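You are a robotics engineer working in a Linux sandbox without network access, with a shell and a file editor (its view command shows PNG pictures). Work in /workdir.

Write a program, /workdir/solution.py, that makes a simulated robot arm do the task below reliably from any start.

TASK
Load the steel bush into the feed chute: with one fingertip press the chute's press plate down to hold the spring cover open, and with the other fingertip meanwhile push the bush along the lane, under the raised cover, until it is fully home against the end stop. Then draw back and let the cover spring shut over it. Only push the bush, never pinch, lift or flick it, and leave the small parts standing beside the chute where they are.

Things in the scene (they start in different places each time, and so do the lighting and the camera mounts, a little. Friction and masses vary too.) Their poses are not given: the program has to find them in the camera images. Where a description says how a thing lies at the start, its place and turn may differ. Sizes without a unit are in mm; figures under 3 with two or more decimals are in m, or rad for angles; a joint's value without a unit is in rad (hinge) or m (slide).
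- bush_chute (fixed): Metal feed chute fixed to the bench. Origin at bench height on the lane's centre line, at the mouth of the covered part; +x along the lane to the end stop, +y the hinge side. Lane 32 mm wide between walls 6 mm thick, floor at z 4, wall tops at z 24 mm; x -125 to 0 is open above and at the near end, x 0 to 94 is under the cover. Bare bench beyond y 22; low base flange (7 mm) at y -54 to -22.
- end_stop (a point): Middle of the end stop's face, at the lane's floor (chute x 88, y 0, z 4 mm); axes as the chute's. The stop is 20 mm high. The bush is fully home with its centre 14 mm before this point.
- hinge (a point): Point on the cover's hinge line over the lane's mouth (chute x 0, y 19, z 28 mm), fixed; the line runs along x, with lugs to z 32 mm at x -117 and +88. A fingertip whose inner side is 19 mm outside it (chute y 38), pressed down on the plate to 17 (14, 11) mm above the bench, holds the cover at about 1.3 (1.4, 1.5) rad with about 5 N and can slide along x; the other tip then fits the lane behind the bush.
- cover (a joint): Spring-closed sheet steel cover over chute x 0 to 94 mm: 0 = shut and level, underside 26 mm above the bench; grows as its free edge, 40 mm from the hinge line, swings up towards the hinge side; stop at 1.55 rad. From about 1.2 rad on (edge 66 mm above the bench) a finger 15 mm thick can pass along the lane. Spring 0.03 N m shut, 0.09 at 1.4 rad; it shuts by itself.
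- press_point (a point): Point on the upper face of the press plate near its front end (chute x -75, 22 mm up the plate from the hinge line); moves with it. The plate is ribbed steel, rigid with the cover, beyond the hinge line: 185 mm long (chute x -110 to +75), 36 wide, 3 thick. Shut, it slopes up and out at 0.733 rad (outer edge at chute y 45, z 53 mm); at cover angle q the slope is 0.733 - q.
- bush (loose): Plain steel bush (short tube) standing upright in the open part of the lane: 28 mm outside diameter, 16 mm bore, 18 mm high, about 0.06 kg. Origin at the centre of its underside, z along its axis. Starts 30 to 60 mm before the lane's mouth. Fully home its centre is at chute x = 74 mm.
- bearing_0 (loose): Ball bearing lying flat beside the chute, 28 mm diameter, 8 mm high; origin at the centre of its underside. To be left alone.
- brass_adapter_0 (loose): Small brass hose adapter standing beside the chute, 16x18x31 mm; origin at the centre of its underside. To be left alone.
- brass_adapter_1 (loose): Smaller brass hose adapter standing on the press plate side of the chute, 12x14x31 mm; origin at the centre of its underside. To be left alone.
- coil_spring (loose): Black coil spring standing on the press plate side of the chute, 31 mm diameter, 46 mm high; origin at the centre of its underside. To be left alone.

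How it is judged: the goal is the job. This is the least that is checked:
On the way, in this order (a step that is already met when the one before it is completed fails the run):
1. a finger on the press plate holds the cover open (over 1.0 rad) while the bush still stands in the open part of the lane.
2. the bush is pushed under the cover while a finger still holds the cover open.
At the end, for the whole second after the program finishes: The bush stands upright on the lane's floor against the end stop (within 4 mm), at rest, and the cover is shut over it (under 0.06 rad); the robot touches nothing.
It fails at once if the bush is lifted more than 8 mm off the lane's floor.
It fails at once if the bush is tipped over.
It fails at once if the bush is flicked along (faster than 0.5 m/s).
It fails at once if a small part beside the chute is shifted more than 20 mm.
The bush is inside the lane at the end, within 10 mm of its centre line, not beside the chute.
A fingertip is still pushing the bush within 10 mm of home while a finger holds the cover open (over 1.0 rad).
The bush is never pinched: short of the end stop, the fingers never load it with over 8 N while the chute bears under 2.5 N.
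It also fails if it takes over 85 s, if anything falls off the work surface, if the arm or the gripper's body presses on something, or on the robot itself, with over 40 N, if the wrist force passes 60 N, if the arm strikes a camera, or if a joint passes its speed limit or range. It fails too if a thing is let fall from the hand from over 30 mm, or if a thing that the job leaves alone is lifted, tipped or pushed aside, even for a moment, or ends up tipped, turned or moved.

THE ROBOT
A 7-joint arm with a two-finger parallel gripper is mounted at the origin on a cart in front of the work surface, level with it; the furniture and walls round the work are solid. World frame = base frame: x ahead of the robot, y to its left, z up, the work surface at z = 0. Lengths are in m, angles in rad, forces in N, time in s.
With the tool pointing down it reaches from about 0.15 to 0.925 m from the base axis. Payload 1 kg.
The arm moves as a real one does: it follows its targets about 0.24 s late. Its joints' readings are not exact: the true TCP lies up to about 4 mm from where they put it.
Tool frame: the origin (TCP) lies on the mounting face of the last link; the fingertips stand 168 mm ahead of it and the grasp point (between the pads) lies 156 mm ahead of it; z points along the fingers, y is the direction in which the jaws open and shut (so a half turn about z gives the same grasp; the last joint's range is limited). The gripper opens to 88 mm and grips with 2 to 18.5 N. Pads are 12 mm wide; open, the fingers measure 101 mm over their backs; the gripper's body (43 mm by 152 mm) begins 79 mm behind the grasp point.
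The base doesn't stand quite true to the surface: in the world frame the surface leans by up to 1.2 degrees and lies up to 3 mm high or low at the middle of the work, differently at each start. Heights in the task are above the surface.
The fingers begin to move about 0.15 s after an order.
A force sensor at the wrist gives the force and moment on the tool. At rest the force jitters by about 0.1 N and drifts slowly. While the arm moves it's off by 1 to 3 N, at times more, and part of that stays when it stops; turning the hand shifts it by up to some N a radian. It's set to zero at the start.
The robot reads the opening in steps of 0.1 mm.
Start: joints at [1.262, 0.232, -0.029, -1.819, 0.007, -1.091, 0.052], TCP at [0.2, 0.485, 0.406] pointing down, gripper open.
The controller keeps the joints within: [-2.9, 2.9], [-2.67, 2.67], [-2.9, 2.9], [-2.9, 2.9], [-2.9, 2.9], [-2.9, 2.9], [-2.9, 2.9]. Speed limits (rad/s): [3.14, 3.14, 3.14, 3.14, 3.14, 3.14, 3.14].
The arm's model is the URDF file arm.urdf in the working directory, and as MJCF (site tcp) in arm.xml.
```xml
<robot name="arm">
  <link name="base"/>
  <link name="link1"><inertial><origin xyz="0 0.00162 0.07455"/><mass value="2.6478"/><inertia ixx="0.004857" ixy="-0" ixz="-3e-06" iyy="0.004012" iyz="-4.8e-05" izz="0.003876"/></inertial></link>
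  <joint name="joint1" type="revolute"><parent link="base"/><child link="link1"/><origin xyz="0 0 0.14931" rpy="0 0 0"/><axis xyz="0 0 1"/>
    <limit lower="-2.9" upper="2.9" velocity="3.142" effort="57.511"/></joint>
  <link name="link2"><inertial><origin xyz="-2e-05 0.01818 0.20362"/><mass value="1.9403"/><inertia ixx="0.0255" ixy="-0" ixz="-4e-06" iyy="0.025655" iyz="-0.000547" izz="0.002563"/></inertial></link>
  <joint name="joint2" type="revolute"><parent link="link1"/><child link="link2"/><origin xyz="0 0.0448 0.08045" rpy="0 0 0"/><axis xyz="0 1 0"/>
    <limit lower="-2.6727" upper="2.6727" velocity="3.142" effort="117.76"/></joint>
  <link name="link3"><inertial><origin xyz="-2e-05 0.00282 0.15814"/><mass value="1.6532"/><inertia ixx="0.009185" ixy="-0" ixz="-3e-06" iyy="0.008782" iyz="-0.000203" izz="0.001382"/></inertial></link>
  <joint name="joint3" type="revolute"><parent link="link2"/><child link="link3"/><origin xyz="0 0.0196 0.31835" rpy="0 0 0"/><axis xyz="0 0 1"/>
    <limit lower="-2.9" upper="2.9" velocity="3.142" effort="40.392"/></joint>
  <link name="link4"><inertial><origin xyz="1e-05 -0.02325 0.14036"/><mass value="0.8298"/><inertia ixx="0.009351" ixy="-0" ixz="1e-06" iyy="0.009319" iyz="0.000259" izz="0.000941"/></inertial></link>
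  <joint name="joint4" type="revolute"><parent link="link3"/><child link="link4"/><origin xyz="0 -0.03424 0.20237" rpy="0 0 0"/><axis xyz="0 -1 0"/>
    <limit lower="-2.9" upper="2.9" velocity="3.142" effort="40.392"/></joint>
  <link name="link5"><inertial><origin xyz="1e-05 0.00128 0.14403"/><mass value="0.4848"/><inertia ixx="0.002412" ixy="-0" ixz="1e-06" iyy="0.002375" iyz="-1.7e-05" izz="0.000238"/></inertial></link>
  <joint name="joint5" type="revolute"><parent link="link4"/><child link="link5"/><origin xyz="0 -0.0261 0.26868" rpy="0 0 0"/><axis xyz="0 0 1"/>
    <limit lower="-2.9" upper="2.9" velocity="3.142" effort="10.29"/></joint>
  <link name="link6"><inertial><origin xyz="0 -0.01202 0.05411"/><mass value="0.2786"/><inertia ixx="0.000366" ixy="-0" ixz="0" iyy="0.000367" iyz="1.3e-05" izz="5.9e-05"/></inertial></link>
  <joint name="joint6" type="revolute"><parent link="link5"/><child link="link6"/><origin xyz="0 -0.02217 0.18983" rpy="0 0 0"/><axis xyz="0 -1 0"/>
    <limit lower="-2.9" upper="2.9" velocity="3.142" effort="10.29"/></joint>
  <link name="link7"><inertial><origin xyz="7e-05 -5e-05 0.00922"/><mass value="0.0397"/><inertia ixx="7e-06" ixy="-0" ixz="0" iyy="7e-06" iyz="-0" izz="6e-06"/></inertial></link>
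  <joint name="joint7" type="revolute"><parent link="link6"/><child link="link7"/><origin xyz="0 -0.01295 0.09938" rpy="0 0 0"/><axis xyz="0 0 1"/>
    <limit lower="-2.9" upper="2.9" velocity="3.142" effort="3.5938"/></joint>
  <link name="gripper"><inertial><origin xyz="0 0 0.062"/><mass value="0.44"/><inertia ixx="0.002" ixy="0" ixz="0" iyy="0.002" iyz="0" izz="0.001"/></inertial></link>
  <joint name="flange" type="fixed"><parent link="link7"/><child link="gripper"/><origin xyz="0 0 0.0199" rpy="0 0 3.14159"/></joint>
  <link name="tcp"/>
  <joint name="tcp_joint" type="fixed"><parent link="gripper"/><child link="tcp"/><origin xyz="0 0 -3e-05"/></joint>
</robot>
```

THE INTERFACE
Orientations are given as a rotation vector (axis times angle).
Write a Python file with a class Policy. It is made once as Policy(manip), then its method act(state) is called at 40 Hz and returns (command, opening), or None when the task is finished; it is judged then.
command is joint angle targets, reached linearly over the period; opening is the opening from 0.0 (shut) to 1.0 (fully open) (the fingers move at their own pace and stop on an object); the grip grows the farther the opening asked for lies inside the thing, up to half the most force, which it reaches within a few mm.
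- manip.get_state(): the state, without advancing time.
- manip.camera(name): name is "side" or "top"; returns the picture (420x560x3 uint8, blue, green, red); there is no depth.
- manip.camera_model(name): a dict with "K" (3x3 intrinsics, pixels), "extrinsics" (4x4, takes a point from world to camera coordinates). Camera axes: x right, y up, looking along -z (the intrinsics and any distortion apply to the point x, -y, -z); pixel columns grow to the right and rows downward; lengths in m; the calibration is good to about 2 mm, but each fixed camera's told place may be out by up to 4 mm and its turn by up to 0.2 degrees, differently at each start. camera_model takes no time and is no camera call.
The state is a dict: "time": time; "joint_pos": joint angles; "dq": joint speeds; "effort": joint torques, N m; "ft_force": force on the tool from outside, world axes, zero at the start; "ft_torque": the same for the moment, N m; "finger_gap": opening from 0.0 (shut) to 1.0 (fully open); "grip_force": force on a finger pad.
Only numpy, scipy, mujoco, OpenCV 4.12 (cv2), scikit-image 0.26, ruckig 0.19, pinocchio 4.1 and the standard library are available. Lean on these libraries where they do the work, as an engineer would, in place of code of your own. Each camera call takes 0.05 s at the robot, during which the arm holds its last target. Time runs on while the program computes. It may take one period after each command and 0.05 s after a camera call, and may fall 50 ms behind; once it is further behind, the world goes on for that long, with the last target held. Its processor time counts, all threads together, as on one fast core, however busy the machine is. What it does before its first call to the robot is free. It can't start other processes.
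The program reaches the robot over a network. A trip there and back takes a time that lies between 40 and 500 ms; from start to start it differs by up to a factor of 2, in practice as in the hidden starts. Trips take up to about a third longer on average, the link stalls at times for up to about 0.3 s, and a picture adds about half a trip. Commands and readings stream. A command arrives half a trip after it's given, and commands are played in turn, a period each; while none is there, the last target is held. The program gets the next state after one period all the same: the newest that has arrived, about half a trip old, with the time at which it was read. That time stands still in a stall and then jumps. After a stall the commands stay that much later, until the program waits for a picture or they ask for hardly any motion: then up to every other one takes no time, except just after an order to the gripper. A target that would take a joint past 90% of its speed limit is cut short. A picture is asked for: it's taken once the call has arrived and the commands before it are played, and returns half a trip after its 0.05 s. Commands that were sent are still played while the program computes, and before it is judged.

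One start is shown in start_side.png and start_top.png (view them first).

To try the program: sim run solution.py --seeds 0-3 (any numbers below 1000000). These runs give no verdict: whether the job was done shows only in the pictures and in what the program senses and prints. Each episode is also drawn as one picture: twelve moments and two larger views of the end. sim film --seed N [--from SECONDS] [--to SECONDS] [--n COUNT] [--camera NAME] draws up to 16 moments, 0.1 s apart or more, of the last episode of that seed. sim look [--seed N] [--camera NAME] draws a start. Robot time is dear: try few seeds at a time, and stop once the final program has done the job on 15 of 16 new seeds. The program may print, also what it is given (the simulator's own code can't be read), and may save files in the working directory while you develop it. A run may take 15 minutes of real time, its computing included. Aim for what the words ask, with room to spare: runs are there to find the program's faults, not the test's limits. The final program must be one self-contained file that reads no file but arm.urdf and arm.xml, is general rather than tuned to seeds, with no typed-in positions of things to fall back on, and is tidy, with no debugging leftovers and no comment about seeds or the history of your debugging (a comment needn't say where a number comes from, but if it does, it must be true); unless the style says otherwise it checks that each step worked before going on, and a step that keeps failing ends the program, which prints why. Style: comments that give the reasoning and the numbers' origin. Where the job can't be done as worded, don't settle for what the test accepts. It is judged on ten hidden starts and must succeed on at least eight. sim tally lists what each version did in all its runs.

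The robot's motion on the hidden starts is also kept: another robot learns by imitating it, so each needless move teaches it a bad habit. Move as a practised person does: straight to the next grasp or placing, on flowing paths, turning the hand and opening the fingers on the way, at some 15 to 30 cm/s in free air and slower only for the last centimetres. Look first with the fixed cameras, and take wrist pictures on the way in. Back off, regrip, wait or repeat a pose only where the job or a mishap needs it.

View /workdir/start_side.png

View /workdir/start_top.png

```bash
cd /workdir; ls -la; cat arm.xml; sim --help; nproc
```

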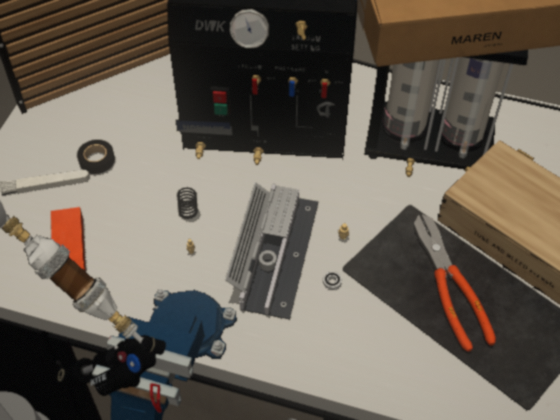

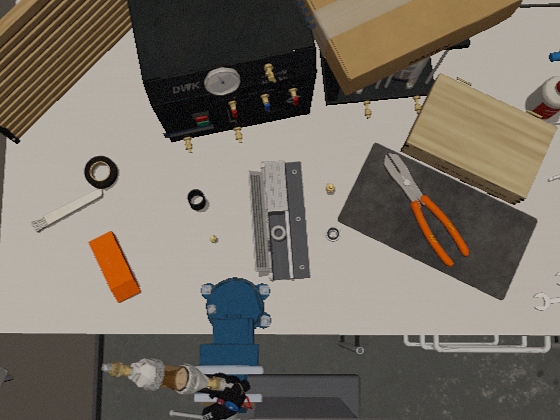

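```text
total 704
drwxr-xr-x  3 agent agent   4096 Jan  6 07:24 .
drwxr-xr-x 23 root  root    4096 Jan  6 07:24 ..
-rw-r--r--  1 agent agent   3443 Jan  1  1970 arm.urdf
-rw-r--r--  1 agent agent   2383 Jan  1  1970 arm.xml
drwxr-xr-x  2 agent agent   4096 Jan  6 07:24 pics
-rw-r--r--  1 agent agent 291231 Jan  1  1970 start_side.png
-rw-r--r--  1 agent agent 402196 Jan  1  1970 start_top.png
<mujoco model="arm">
  <compiler angle="radian" eulerseq="XYZ"/>
  <worldbody>
    <body name="link1" pos="0 0 0.14931" euler="0 0 0">
      <joint name="joint1" axis="0 0 1" range="-2.9 2.9" armature="1.02"/>
      <inertial pos="0 0.00162 0.07455" mass="2.6478" fullinertia="0.004857 0.004012 0.003876 -0 -3e-06 -4.8e-05"/>
      <body name="link2" pos="0 0.0448 0.08045" euler="0 0 0">
        <joint name="joint2" axis="0 1 0" range="-2.6727 2.6727" armature="2.56"/>
        <inertial pos="-2e-05 0.01818 0.20362" mass="1.9403" fullinertia="0.0255 0.025655 0.002563 -0 -4e-06 -0.000547"/>
        <body name="link3" pos="0 0.0196 0.31835" euler="0 0 0">
          <joint name="joint3" axis="0 0 1" range="-2.9 2.9" armature="0.622"/>
          <inertial pos="-2e-05 0.00282 0.15814" mass="1.6532" fullinertia="0.009185 0.008782 0.001382 -0 -3e-06 -0.000203"/>
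          <body name="link4" pos="0 -0.03424 0.20237" euler="0 0 0">
            <joint name="joint4" axis="0 -1 0" range="-2.9 2.9" armature="0.621"/>
            <inertial pos="1e-05 -0.02325 0.14036" mass="0.8298" fullinertia="0.009351 0.009319 0.000941 -0 1e-06 0.000259"/>
            <body name="link5" pos="0 -0.0261 0.26868" euler="0 0 0">
              <joint name="joint5" axis="0 0 1" range="-2.9 2.9" armature="0.0447"/>
              <inertial pos="1e-05 0.00128 0.14403" mass="0.4848" fullinertia="0.002412 0.002375 0.000238 -0 1e-06 -1.7e-05"/>
              <body name="link6" pos="0 -0.02217 0.18983" euler="0 0 0">
                <joint name="joint6" axis="0 -1 0" range="-2.9 2.9" armature="0.0347"/>
                <inertial pos="0 -0.01202 0.05411" mass="0.2786" fullinertia="0.000366 0.000367 5.9e-05 -0 0 1.3e-05"/>
                <body name="link7" pos="0 -0.01295 0.09938" euler="0 0 0">
                  <joint name="joint7" axis="0 0 1" range="-2.9 2.9" armature="0.00593"/>
                  <inertial pos="7e-05 -5e-05 0.00922" mass="0.0397" fullinertia="7e-06 7e-06 6e-06 -0 0 -0"/>
                  <body name="gripper" pos="0 0 0.0199" euler="0 0 3.14159">
                    <inertial pos="0 0 0.062" mass="0.44" diaginertia="0.002 0.002 0.001"/>
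                    <site name="tcp" pos="0 0 -3e-05"/>
                  </body>
                </body>
              </body>
            </body>
          </body>
        </body>
      </body>
    </body>
  </worldbody>
</mujoco>usage: sim [-h] {run,look,film,tally} ...

positional arguments:
  {run,look,film,tally}

options:
  -h, --help            show this help message and exit
4
```

```bash
cd /workdir; sim run --help; sim look --help; sim film --help; for s in 0 1 2 3; do sim look --seed $s; done; ls pics
python -c "
import cv2,numpy as np
a=cv2.imread('start_top.png')[140:300,210:370];b=cv2.imread('start_side.png')[170:330,200:360]
cv2.imwrite('z.png',cv2.resize(np.hstack([a,b]),None,fx=5,fy=5,interpolation=cv2.INTER_CUBIC))"
```

View /workdir/z.png

```text
usage: sim run [-h] [--seeds SEEDS] [--film] program

positional arguments:
  program

options:
  -h, --help     show this help message and exit
  --seeds SEEDS
  --film
usage: sim look [-h] [--seed SEED] [--camera CAMERA]

options:
  -h, --help       show this help message and exit
  --seed SEED
  --camera CAMERA
usage: sim film [-h] [--seed SEED] [--from START] [--to STOP] [--n N]
                [--camera CAMERA]

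options:
  -h, --help       show this help message and exit
  --seed SEED
  --from START
  --to STOP
  --n N
  --camera CAMERA
picture: /workdir/pics/look_1.png
picture: /workdir/pics/look_2.png
picture: /workdir/pics/look_3.png
picture: /workdir/pics/look_4.png
look_1.png
look_2.png
look_3.png
look_4.png
```

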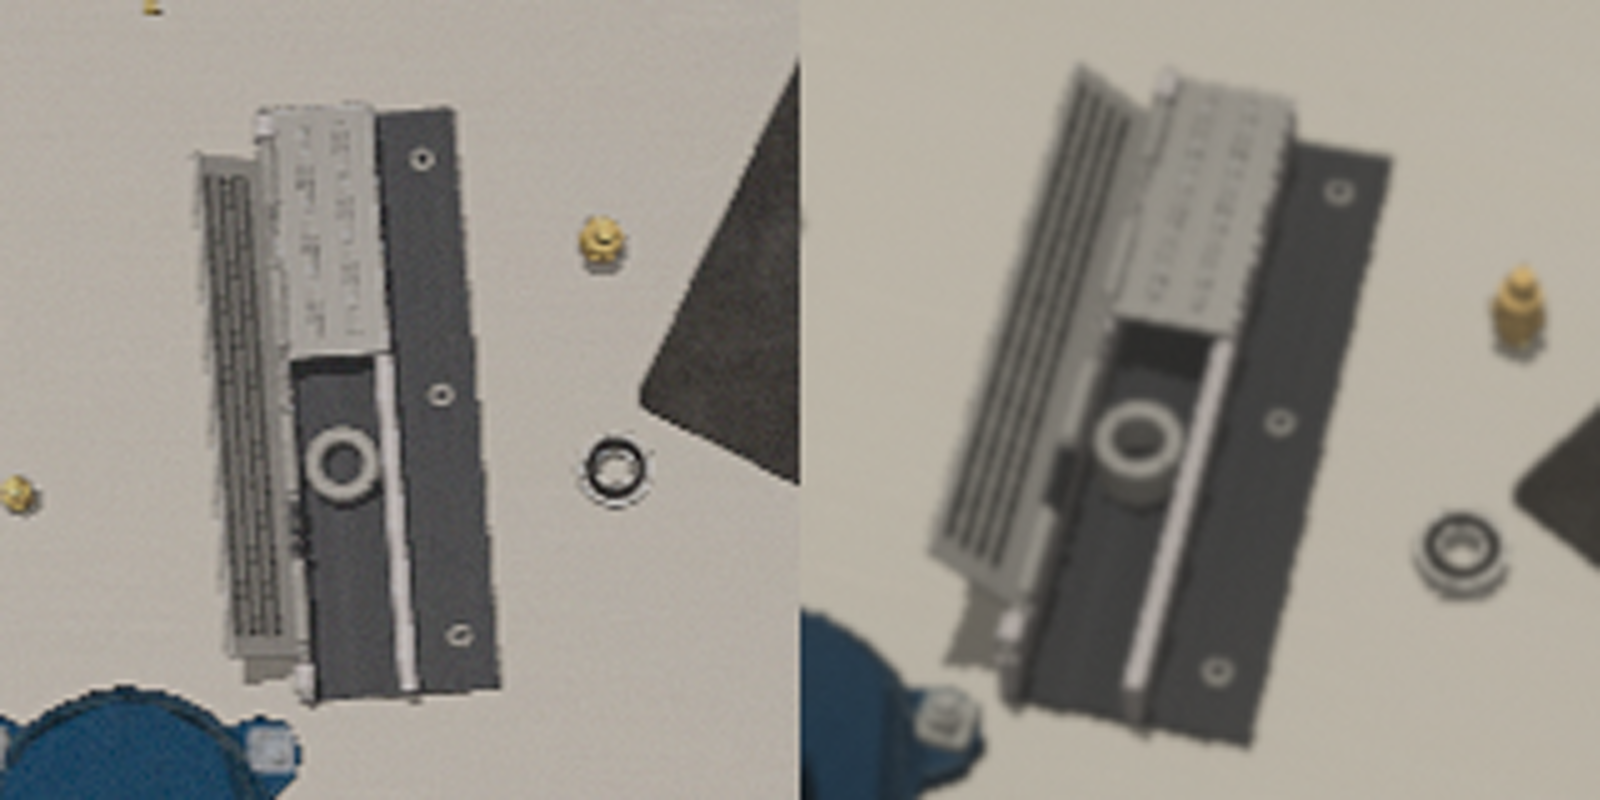

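```bash
cd /workdir; python -c "
import cv2,numpy as np
L=[cv2.imread(f'pics/look_{i}.png') for i in range(1,5)];print(L[0].shape)
cv2.imwrite('z.png',np.vstack(L))"
```

View /workdir/z.png

```text
(420, 560, 3)
```

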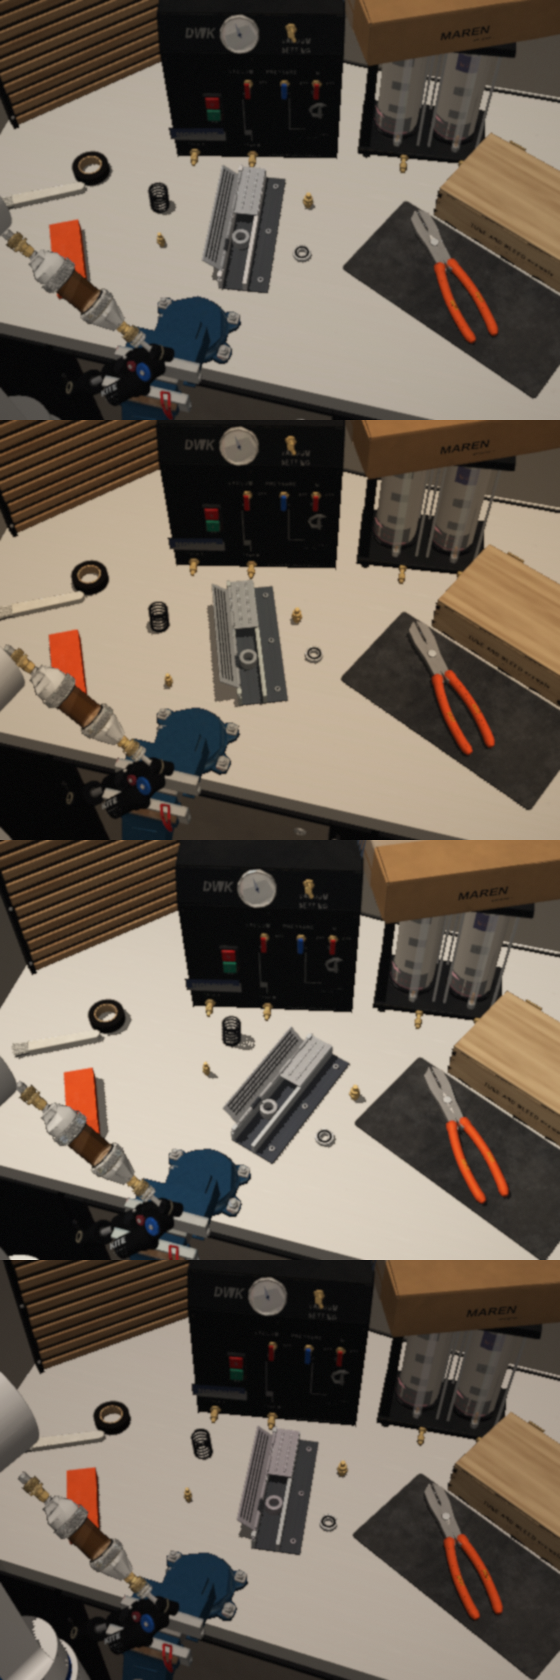

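```bash
cd /workdir; mkdir -p data; cat > grab.py <<'E'
import numpy as np, pickle, glob, time
class Policy:
    def __init__(s, m):
        s.m=m; s.n=0; s.d={}
    def act(s, st):
        if s.n==0:
            s.q=np.array(st['joint_pos']); print(st)
            for c in ('top','side'):
                s.d[c]=s.m.camera(c); s.d[c+'_m']=s.m.camera_model(c); print(s.m.get_state()['time'])
            pickle.dump(s.d,open('/workdir/data/g%03d.pkl'%len(glob.glob('/workdir/data/g*.pkl')),'wb'))
            print(s.d['top_m'],s.d['side_m'])
        s.n+=1
        return None if s.n>2 else (s.q,1.0)
E
for s in 0 1 2 3 4 5 6 7; do sim run grab.py --seeds $s > log$s.txt; done; cat log0.txt log1.txt; ls data pics
```

```text
seed 0: ran (2.78 s)
  peaks (forces smoothed over 0.04 s; joint_speed as a share of its limit): {'wrist_N': 0.01, 'joint_speed': 0.0}
  printed:
    {'time': 0.0, 'joint_pos': array([ 1.26249566,  0.23217015, -0.02861364, -1.81944214,  0.00759278,
           -1.09085059,  0.05211198]), 'dq': array([-1.37156804e-03, -6.09321068e-04, -1.39073845e-03,  8.19005684e-05,
            8.71544673e-04,  2.82469251e-03, -1.72205581e-04]), 'effort': array([ -0.07573824, -11.06865729,  -0.37693414,   6.59285028,
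            -0.22737437,   0.01829734,   0.05028709]), 'ft_force': array([0., 0., 0.]), 'ft_torque': array([-0.0026153 , -0.00169168, -0.00393383]), 'grip_force': 0.0, 'finger_gap': 1.0000907852927825}
    0.4083
    1.0167
    {'K': array([[726.4242704 ,   0.        , 271.05954258],
           [  0.        , 726.4242704 , 195.56698593],
           [  0.        ,   0.        ,   1.        ]]), 'extrinsics': array([[ 0.00404009, -0.99995335, -0.00877352,  0.08348485],
           [ 0.9881592 ,  0.00264644,  0.15340923, -0.55947933],
           [-0.15337885, -0.00928942,  0.9881238 , -1.28837992],
           [ 0.        ,  0.        ,  0.        ,  1.        ]])} {'K': array([[867.19554476,   0.        , 282.89407461],
           [  0.        , 867.19554476, 216.88564591],
           [  0.        ,   0.        ,   1.        ]]), 'extrinsics': array([[ 0.24186952, -0.97000758, -0.02417504, -0.07453987],
           [ 0.78919491,  0.18216708,  0.58650367, -0.47089475],
           [-0.56450911, -0.16093618,  0.80958571, -1.05375286],
           [ 0.        ,  0.        ,  0.        ,  1.        ]])}
seed 0 drawn, picture: /workdir/pics/film_1_0.png
1 run
seed 1: ran (3.43 s)
  peaks (forces smoothed over 0.04 s; joint_speed as a share of its limit): {'wrist_N': 0.01, 'joint_speed': 0.0}
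  printed:
    {'time': 0.0, 'joint_pos': array([ 1.26251666,  0.23216005, -0.02861489, -1.81944859,  0.00760714,
           -1.09104549,  0.05209662]), 'dq': array([-1.15254497e-03, -6.57798513e-05,  1.46863597e-03,  1.26709640e-03,
            9.21368884e-04,  1.76339901e-03,  8.18450528e-04]), 'effort': array([ -0.22837007, -10.71852243,  -0.40138365,   6.72484423,
            -0.19114406,   0.06105208,   0.04946332]), 'ft_force': array([0., 0., 0.]), 'ft_torque': array([ 0.00388194, -0.00888171,  0.00262774]), 'grip_force': 0.0, 'finger_gap': 1.0000907852927825}
    0.6
    1.5583
    {'K': array([[726.4242704 ,   0.        , 271.05954258],
           [  0.        , 726.4242704 , 195.56698593],
           [  0.        ,   0.        ,   1.        ]]), 'extrinsics': array([[-0.01912965, -0.9997928 ,  0.0069575 ,  0.07596371],
           [ 0.99343825, -0.01822234,  0.11290872, -0.52840315],
           [-0.11275855,  0.00907175,  0.993581  , -1.30595962],
           [ 0.        ,  0.        ,  0.        ,  1.        ]])} {'K': array([[867.19554476,   0.        , 282.89407461],
           [  0.        , 867.19554476, 216.88564591],
           [  0.        ,   0.        ,   1.        ]]), 'extrinsics': array([[ 0.24133115, -0.97041157, -0.00778883, -0.08321116],
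           [ 0.81287974,  0.19775758,  0.5478307 , -0.47220274],
           [-0.53008095, -0.13854   ,  0.83655296, -1.08064856],
           [ 0.        ,  0.        ,  0.        ,  1.        ]])}
seed 1 drawn, picture: /workdir/pics/film_2_1.png
1 run
data:
g000.pkl
g001.pkl
g002.pkl
g003.pkl
g004.pkl
g005.pkl
g006.pkl
g007.pkl

pics:
film_1_0.png
film_2_1.png
film_3_2.png
film_4_3.png
film_5_4.png
film_6_5.png
film_7_6.png
film_8_7.png
look_1.png
look_2.png
look_3.png
look_4.png
```

View /workdir/pics/film_1_0.png

```bash
cd /workdir; grep -h -A1 -E "^    [0-9]\.[0-9]+$" log*.txt | grep -E "^    [0-9]" | tr '\n' ' '; cat > ortho.py <<'E'
import pickle,numpy as np,cv2,glob
def proj(m,P):
    E=m['extrinsics'];c=P@E[:3,:3].T+E[:3,3];c=c*[1,-1,-1];u=c@m['K'].T
    return u[...,:2]/u[...,2:]
if __name__=='__main__':
  rows=[]
  for f in sorted(glob.glob('data/g*.pkl')):
    d=pickle.load(open(f,'rb'))
    X,Y=np.meshgrid(np.arange(.8,.3,-.00125),np.arange(.3,-.2,-.00125),indexing='ij')
    P=np.stack([X,Y,X*0+.01],-1)
    u=proj(d['top_m'],P).astype('f4');rows.append(cv2.remap(d['top'],u[...,0],u[...,1],cv2.INTER_CUBIC))
    for c in('top','side'):
        E=d[c+'_m']['extrinsics'];print(c,-E[:3,:3].T@E[:3,3],end=' ')
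    print()
  cv2.imwrite('z.png',np.vstack([np.hstack(rows[:4]),np.hstack(rows[4:])]))
E
python ortho.py
```

View /workdir/z.png

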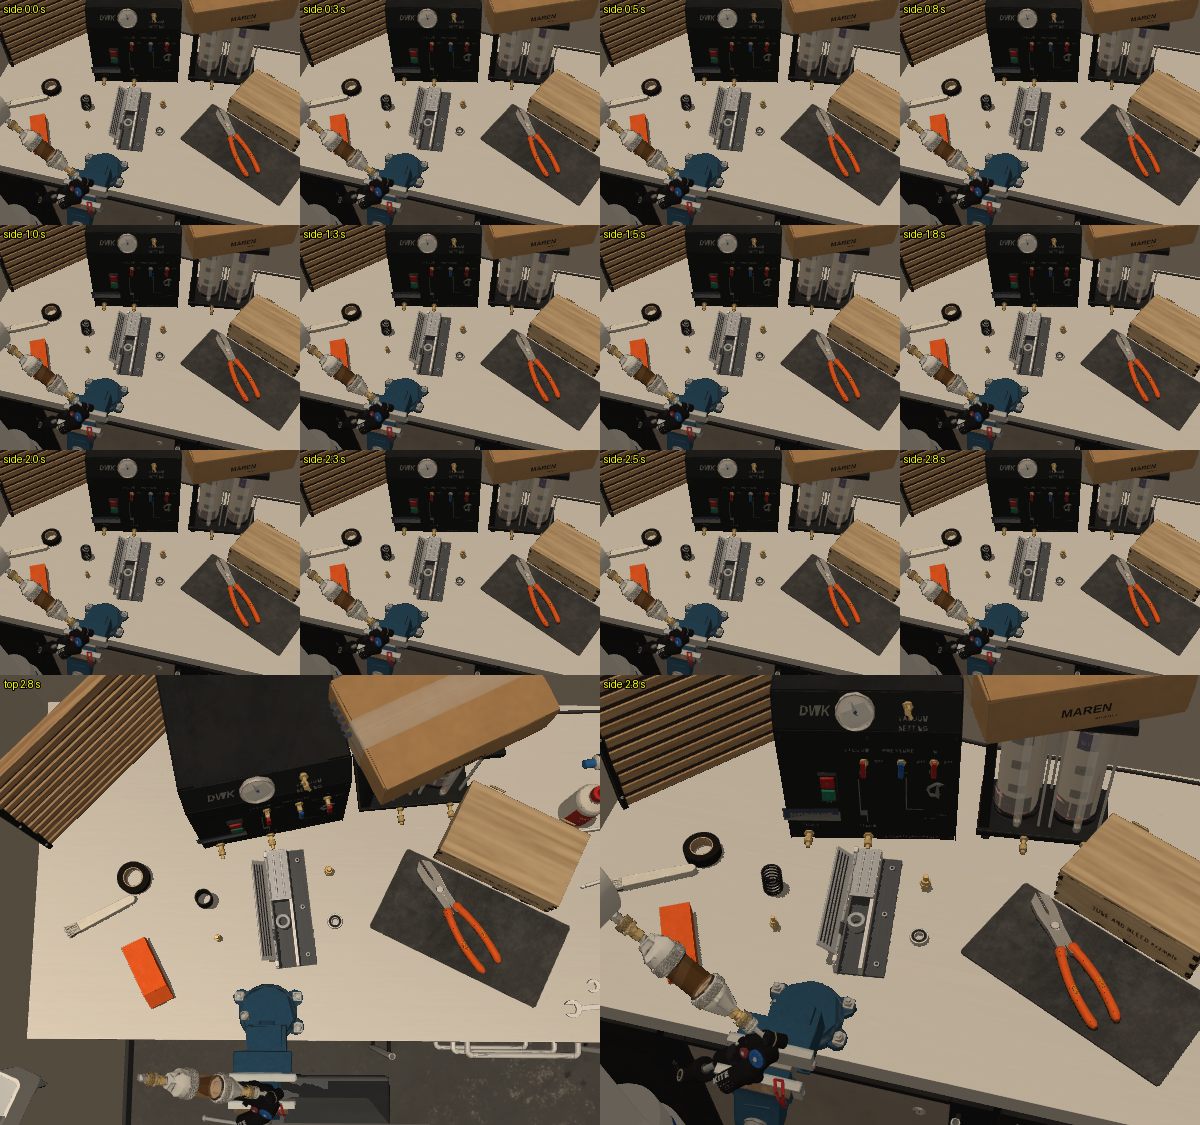

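```text
    0.4083     1.0167     0.6     1.5583     0.4833     1.1917     0.425     0.9833     0.425     0.9917     0.5167     1.1333     0.525     1.4583     0.7583     1.65 top [0.35490713 0.07299328 1.3596406 ] side [-0.20519643 -0.15610968  1.12748274] 
top [0.37913095 0.07816657 1.35670948] side [-0.16890572 -0.13708045  1.16205879] 
top [0.33634904 0.0509674  1.37906375] side [-0.18755316 -0.16047152  1.13841124] 
top [0.32943475 0.0616595  1.36941805] side [-0.22839296 -0.15449754  1.12221168] 
top [0.37436925 0.07995529 1.35643103] side [-0.18535011 -0.13230677  1.16283553] 
top [0.33277294 0.05200423 1.37989248] side [-0.17558667 -0.16780554  1.13019086] 
top [0.36063724 0.05169282 1.38539836] side [-0.18543628 -0.15450546  1.16181679] 
top [0.34585687 0.06473962 1.34975916] side [-0.21375238 -0.18179115  1.1104194 ]
```

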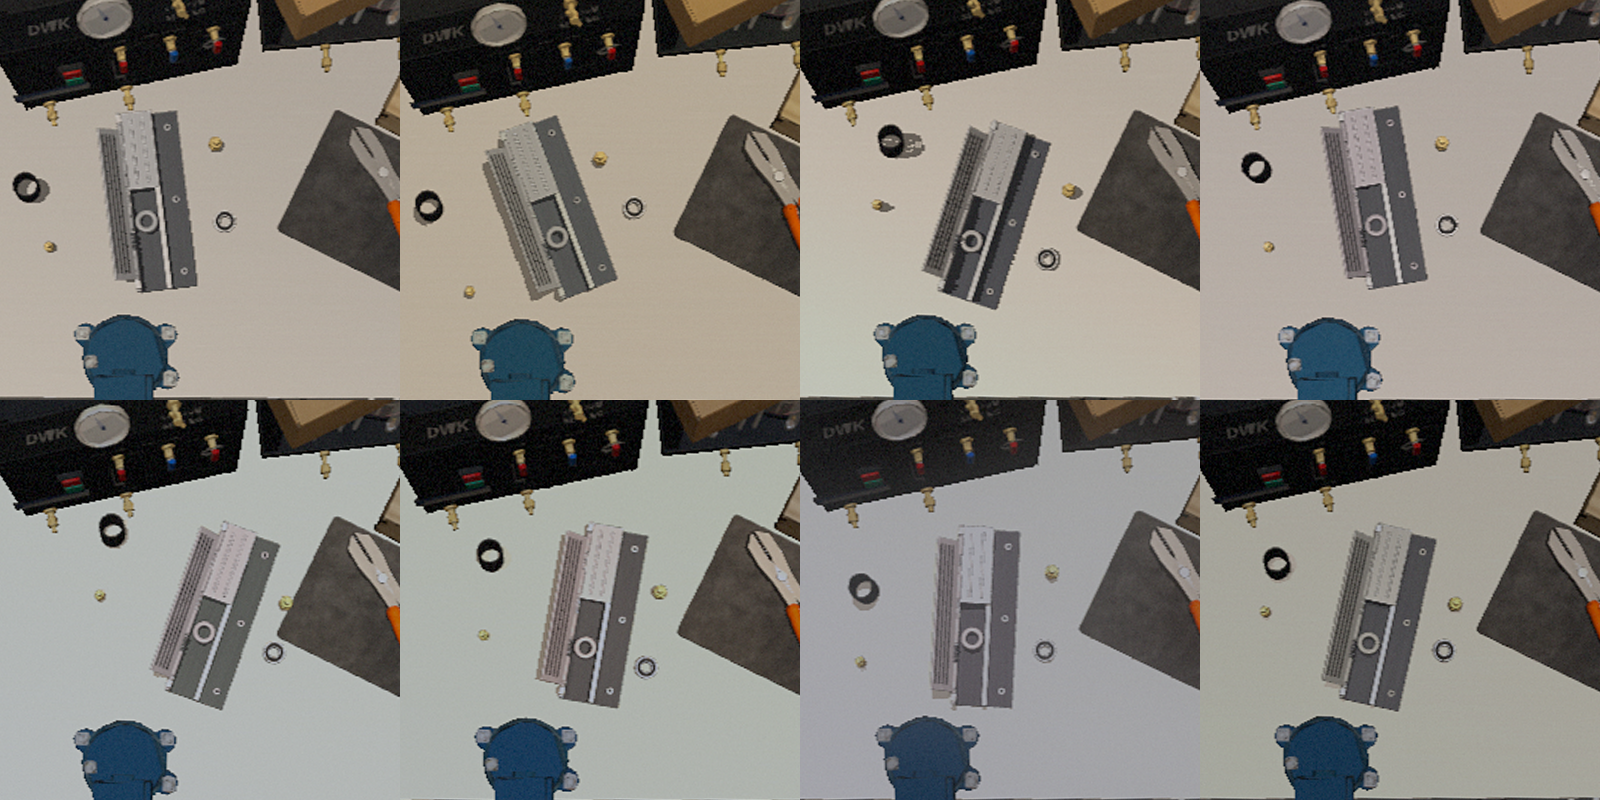

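```bash
cd /workdir; cat > vis.py <<'E'
import numpy as np, cv2
from scipy.optimize import least_squares
from scipy.ndimage import map_coordinates
class View:
    def __init__(s,img,m):
        s.bgr=img; s.grey=cv2.cvtColor(img,cv2.COLOR_BGR2GRAY).astype('f4')
        E=np.asarray(m['extrinsics']); s.P=np.asarray(m['K'])@np.diag([1,-1,-1.])@E[:3]; s.eye=-E[:3,:3].T@E[:3,3]
    def px(s,p):
        u=p@s.P[:,:3].T+s.P[:,3]; return u[...,:2]/u[...,2:]
    def at(s,p,img=None):
        u=s.px(p); return map_coordinates(s.grey if img is None else img,[u[...,1],u[...,0]],order=1,mode='nearest')
def place(pose,p):
    c,s=np.cos(pose[3]),np.sin(pose[3])
    return p@np.array([[c,s,0],[-s,c,0],[0,0,1]])+pose[:3]
PATCH=[(-137,106,-66,-54,1),(-137,-125,-54,22,1),(94,106,-54,22,1),(-125,94,-54,-22,0),(-125,0,-22,-16,1),(-125,0,-16,16,0),(0,94,-21,19,1)]
def coarse(v):
    r=.003; xs=np.arange(.30,.85,r); ys=np.arange(-.25,.40,r)
    X,Y=np.meshgrid(xs,ys,indexing='ij'); o=v.at(np.stack([X,Y,X*0+.015],-1)).astype('f4')
    o=cv2.GaussianBlur(o,(0,0),.8)
    best=(-1,)
    g=np.arange(-50,51)*r*1000; A,B=np.meshgrid(g,g,indexing='ij')
    for yaw in np.arange(-.8,.81,.05):
        a=A*np.cos(yaw)+B*np.sin(yaw); b=-A*np.sin(yaw)+B*np.cos(yaw)
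        T=np.zeros_like(A,'f4');M=T.copy()
        for x0,x1,y0,y1,w in PATCH:
            k=(a>=x0)&(a<x1)&(b>=y0)&(b<y1); T[k]=w;M[k]=1
        R=np.nan_to_num(cv2.matchTemplate(o,T,cv2.TM_CCOEFF_NORMED,mask=M),posinf=0)
        _,s,_,(j,i)=cv2.minMaxLoc(R)
        if s>best[0]: best=(s,np.array([xs[i+50],ys[j+50],0,yaw]))
    return best
def line(a,b,n,step=3):
    a,b=np.array(a,float),np.array(b,float);k=int(np.linalg.norm(b-a)/step)+1
    return np.hstack([np.linspace(a,b,k),np.tile(n,(k,1))])
EDGES=np.vstack([line((-120,-54,7),(90,-54,7),(0,-1,0)),line((-120,-22,24),(-5,-22,24),(0,1,0)),line((-120,-16,24),(-5,-16,24),(0,-1,0)),
 line((0,-13,28),(0,13,28),(1,0,0),1.5),line((5,-21,28),(90,-21,28),(0,1,0)),line((94,-50,7),(94,-28,7),(1,0,0),1.5),line((-125,-50,7),(-125,-26,7),(-1,0,0),1.5)])
def fine(v,pose):
    pose=pose.copy(); P=EDGES[:,:3]/1e3;N=EDGES[:,3:]
    for reach in(.005,.003,.0025):
        t=np.arange(-reach,reach+1e-6,.00025)
        Q=P[:,None]+t[:,None]*N[:,None]
        g=v.at(place(pose,Q+.0015*N[:,None]))-v.at(place(pose,Q-.0015*N[:,None]))
        w=np.clip(g-.5*g.max(1,keepdims=True),0,None)+1e-9; off=(w@t)/w.sum(1)
        J=np.c_[N[:,:2],P[:,0]*N[:,1]-P[:,1]*N[:,0]]
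        r=least_squares(lambda d:(J@d-off)*1e3,np.zeros(3),loss='soft_l1',f_scale=.5);d=r.x
        pose[:3]=place(pose,np.array([d[0],d[1],0]));pose[3]+=d[2]
    return pose,np.median(abs(r.fun))
if __name__=='__main__':
    import pickle,glob,time
    rows=[];poses=[]
    for f in sorted(glob.glob('data/g*.pkl')):
        d=pickle.load(open(f,'rb'));T=View(d['top'],d['top_m']);S=View(d['side'],d['side_m'])
        t=time.process_time();s,p=coarse(T);t1=time.process_time()-t
        pt,e=fine(T,p);ps,e2=fine(S,pt);ps,e2=fine(S,ps)
        print(round(s,2),round(t1,2),pt.round(4),ps.round(4),((ps-pt)*1e3).round(1),round(e,2),round(e2,2));poses.append((pt,ps))
        X,Y=np.meshgrid(np.arange(.11,-.14,-.0005),np.arange(.07,-.07,-.0005),indexing='ij')
        G=np.stack([X,Y,X*0+.007],-1)
        rows.append([T.at(place(pt,G)),S.at(place(ps,G))])
    pickle.dump(poses,open('data/poses.p','wb'))
    R=np.array(rows);cv2.imwrite('z.png',np.vstack([np.hstack([R[:,k].mean(0)]+list(R[:4,k])) for k in(0,1)]))
E
python vis.py
python -c "
import cv2,pickle,numpy as np
d=pickle.load(open('data/g000.pkl','rb'))
cv2.imwrite('z2.png',cv2.resize(np.hstack([d['top'][:,:400],d['side'][:,:400]]),None,fx=2.5,fy=2.5,interpolation=cv2.INTER_CUBIC))"
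```

View /workdir/z.png

View /workdir/z2.png

```text
0.91 0.45 [0.562  0.1219 0.     0.1182] [0.5533 0.1236 0.     0.1171] [-8.8  1.7  0.  -1.1] 0.41 0.34
0.9 0.41 [0.5504 0.122  0.     0.3571] [0.5521 0.1164 0.     0.2853] [  1.6  -5.6   0.  -71.8] 0.36 1.28
0.88 0.42 [ 0.5489  0.0675  0.     -0.3205] [ 0.5474  0.0726  0.     -0.3222] [-1.5  5.1  0.  -1.7] 0.36 0.85
0.92 0.39 [0.5657 0.0897 0.     0.165 ] [0.5643 0.0898 0.     0.1645] [-1.4  0.1  0.  -0.5] 0.39 0.23
0.93 0.41 [ 0.5491  0.0321  0.     -0.3408] [ 0.5509  0.0303  0.     -0.3475] [ 1.9 -1.8  0.  -6.7] 0.3 0.51
0.9 0.37 [ 0.5476  0.0591  0.     -0.1745] [ 0.5465  0.0588  0.     -0.1785] [-1.1 -0.3  0.  -4. ] 0.43 0.47
0.92 0.39 [ 0.5443  0.0834  0.     -0.0483] [ 0.547   0.0864  0.     -0.0591] [  2.7   3.    0.  -10.8] 0.31 0.42
0.9 0.39 [ 0.5454  0.0775  0.     -0.218 ] [ 0.5418  0.0783  0.     -0.2264] [-3.6  0.8  0.  -8.3] 0.32 0.5
[ WARN:0@5.203] global loadsave.cpp:1063 imwrite_ Unsupported depth image for selected encoder is fallbacked to CV_8U.
```

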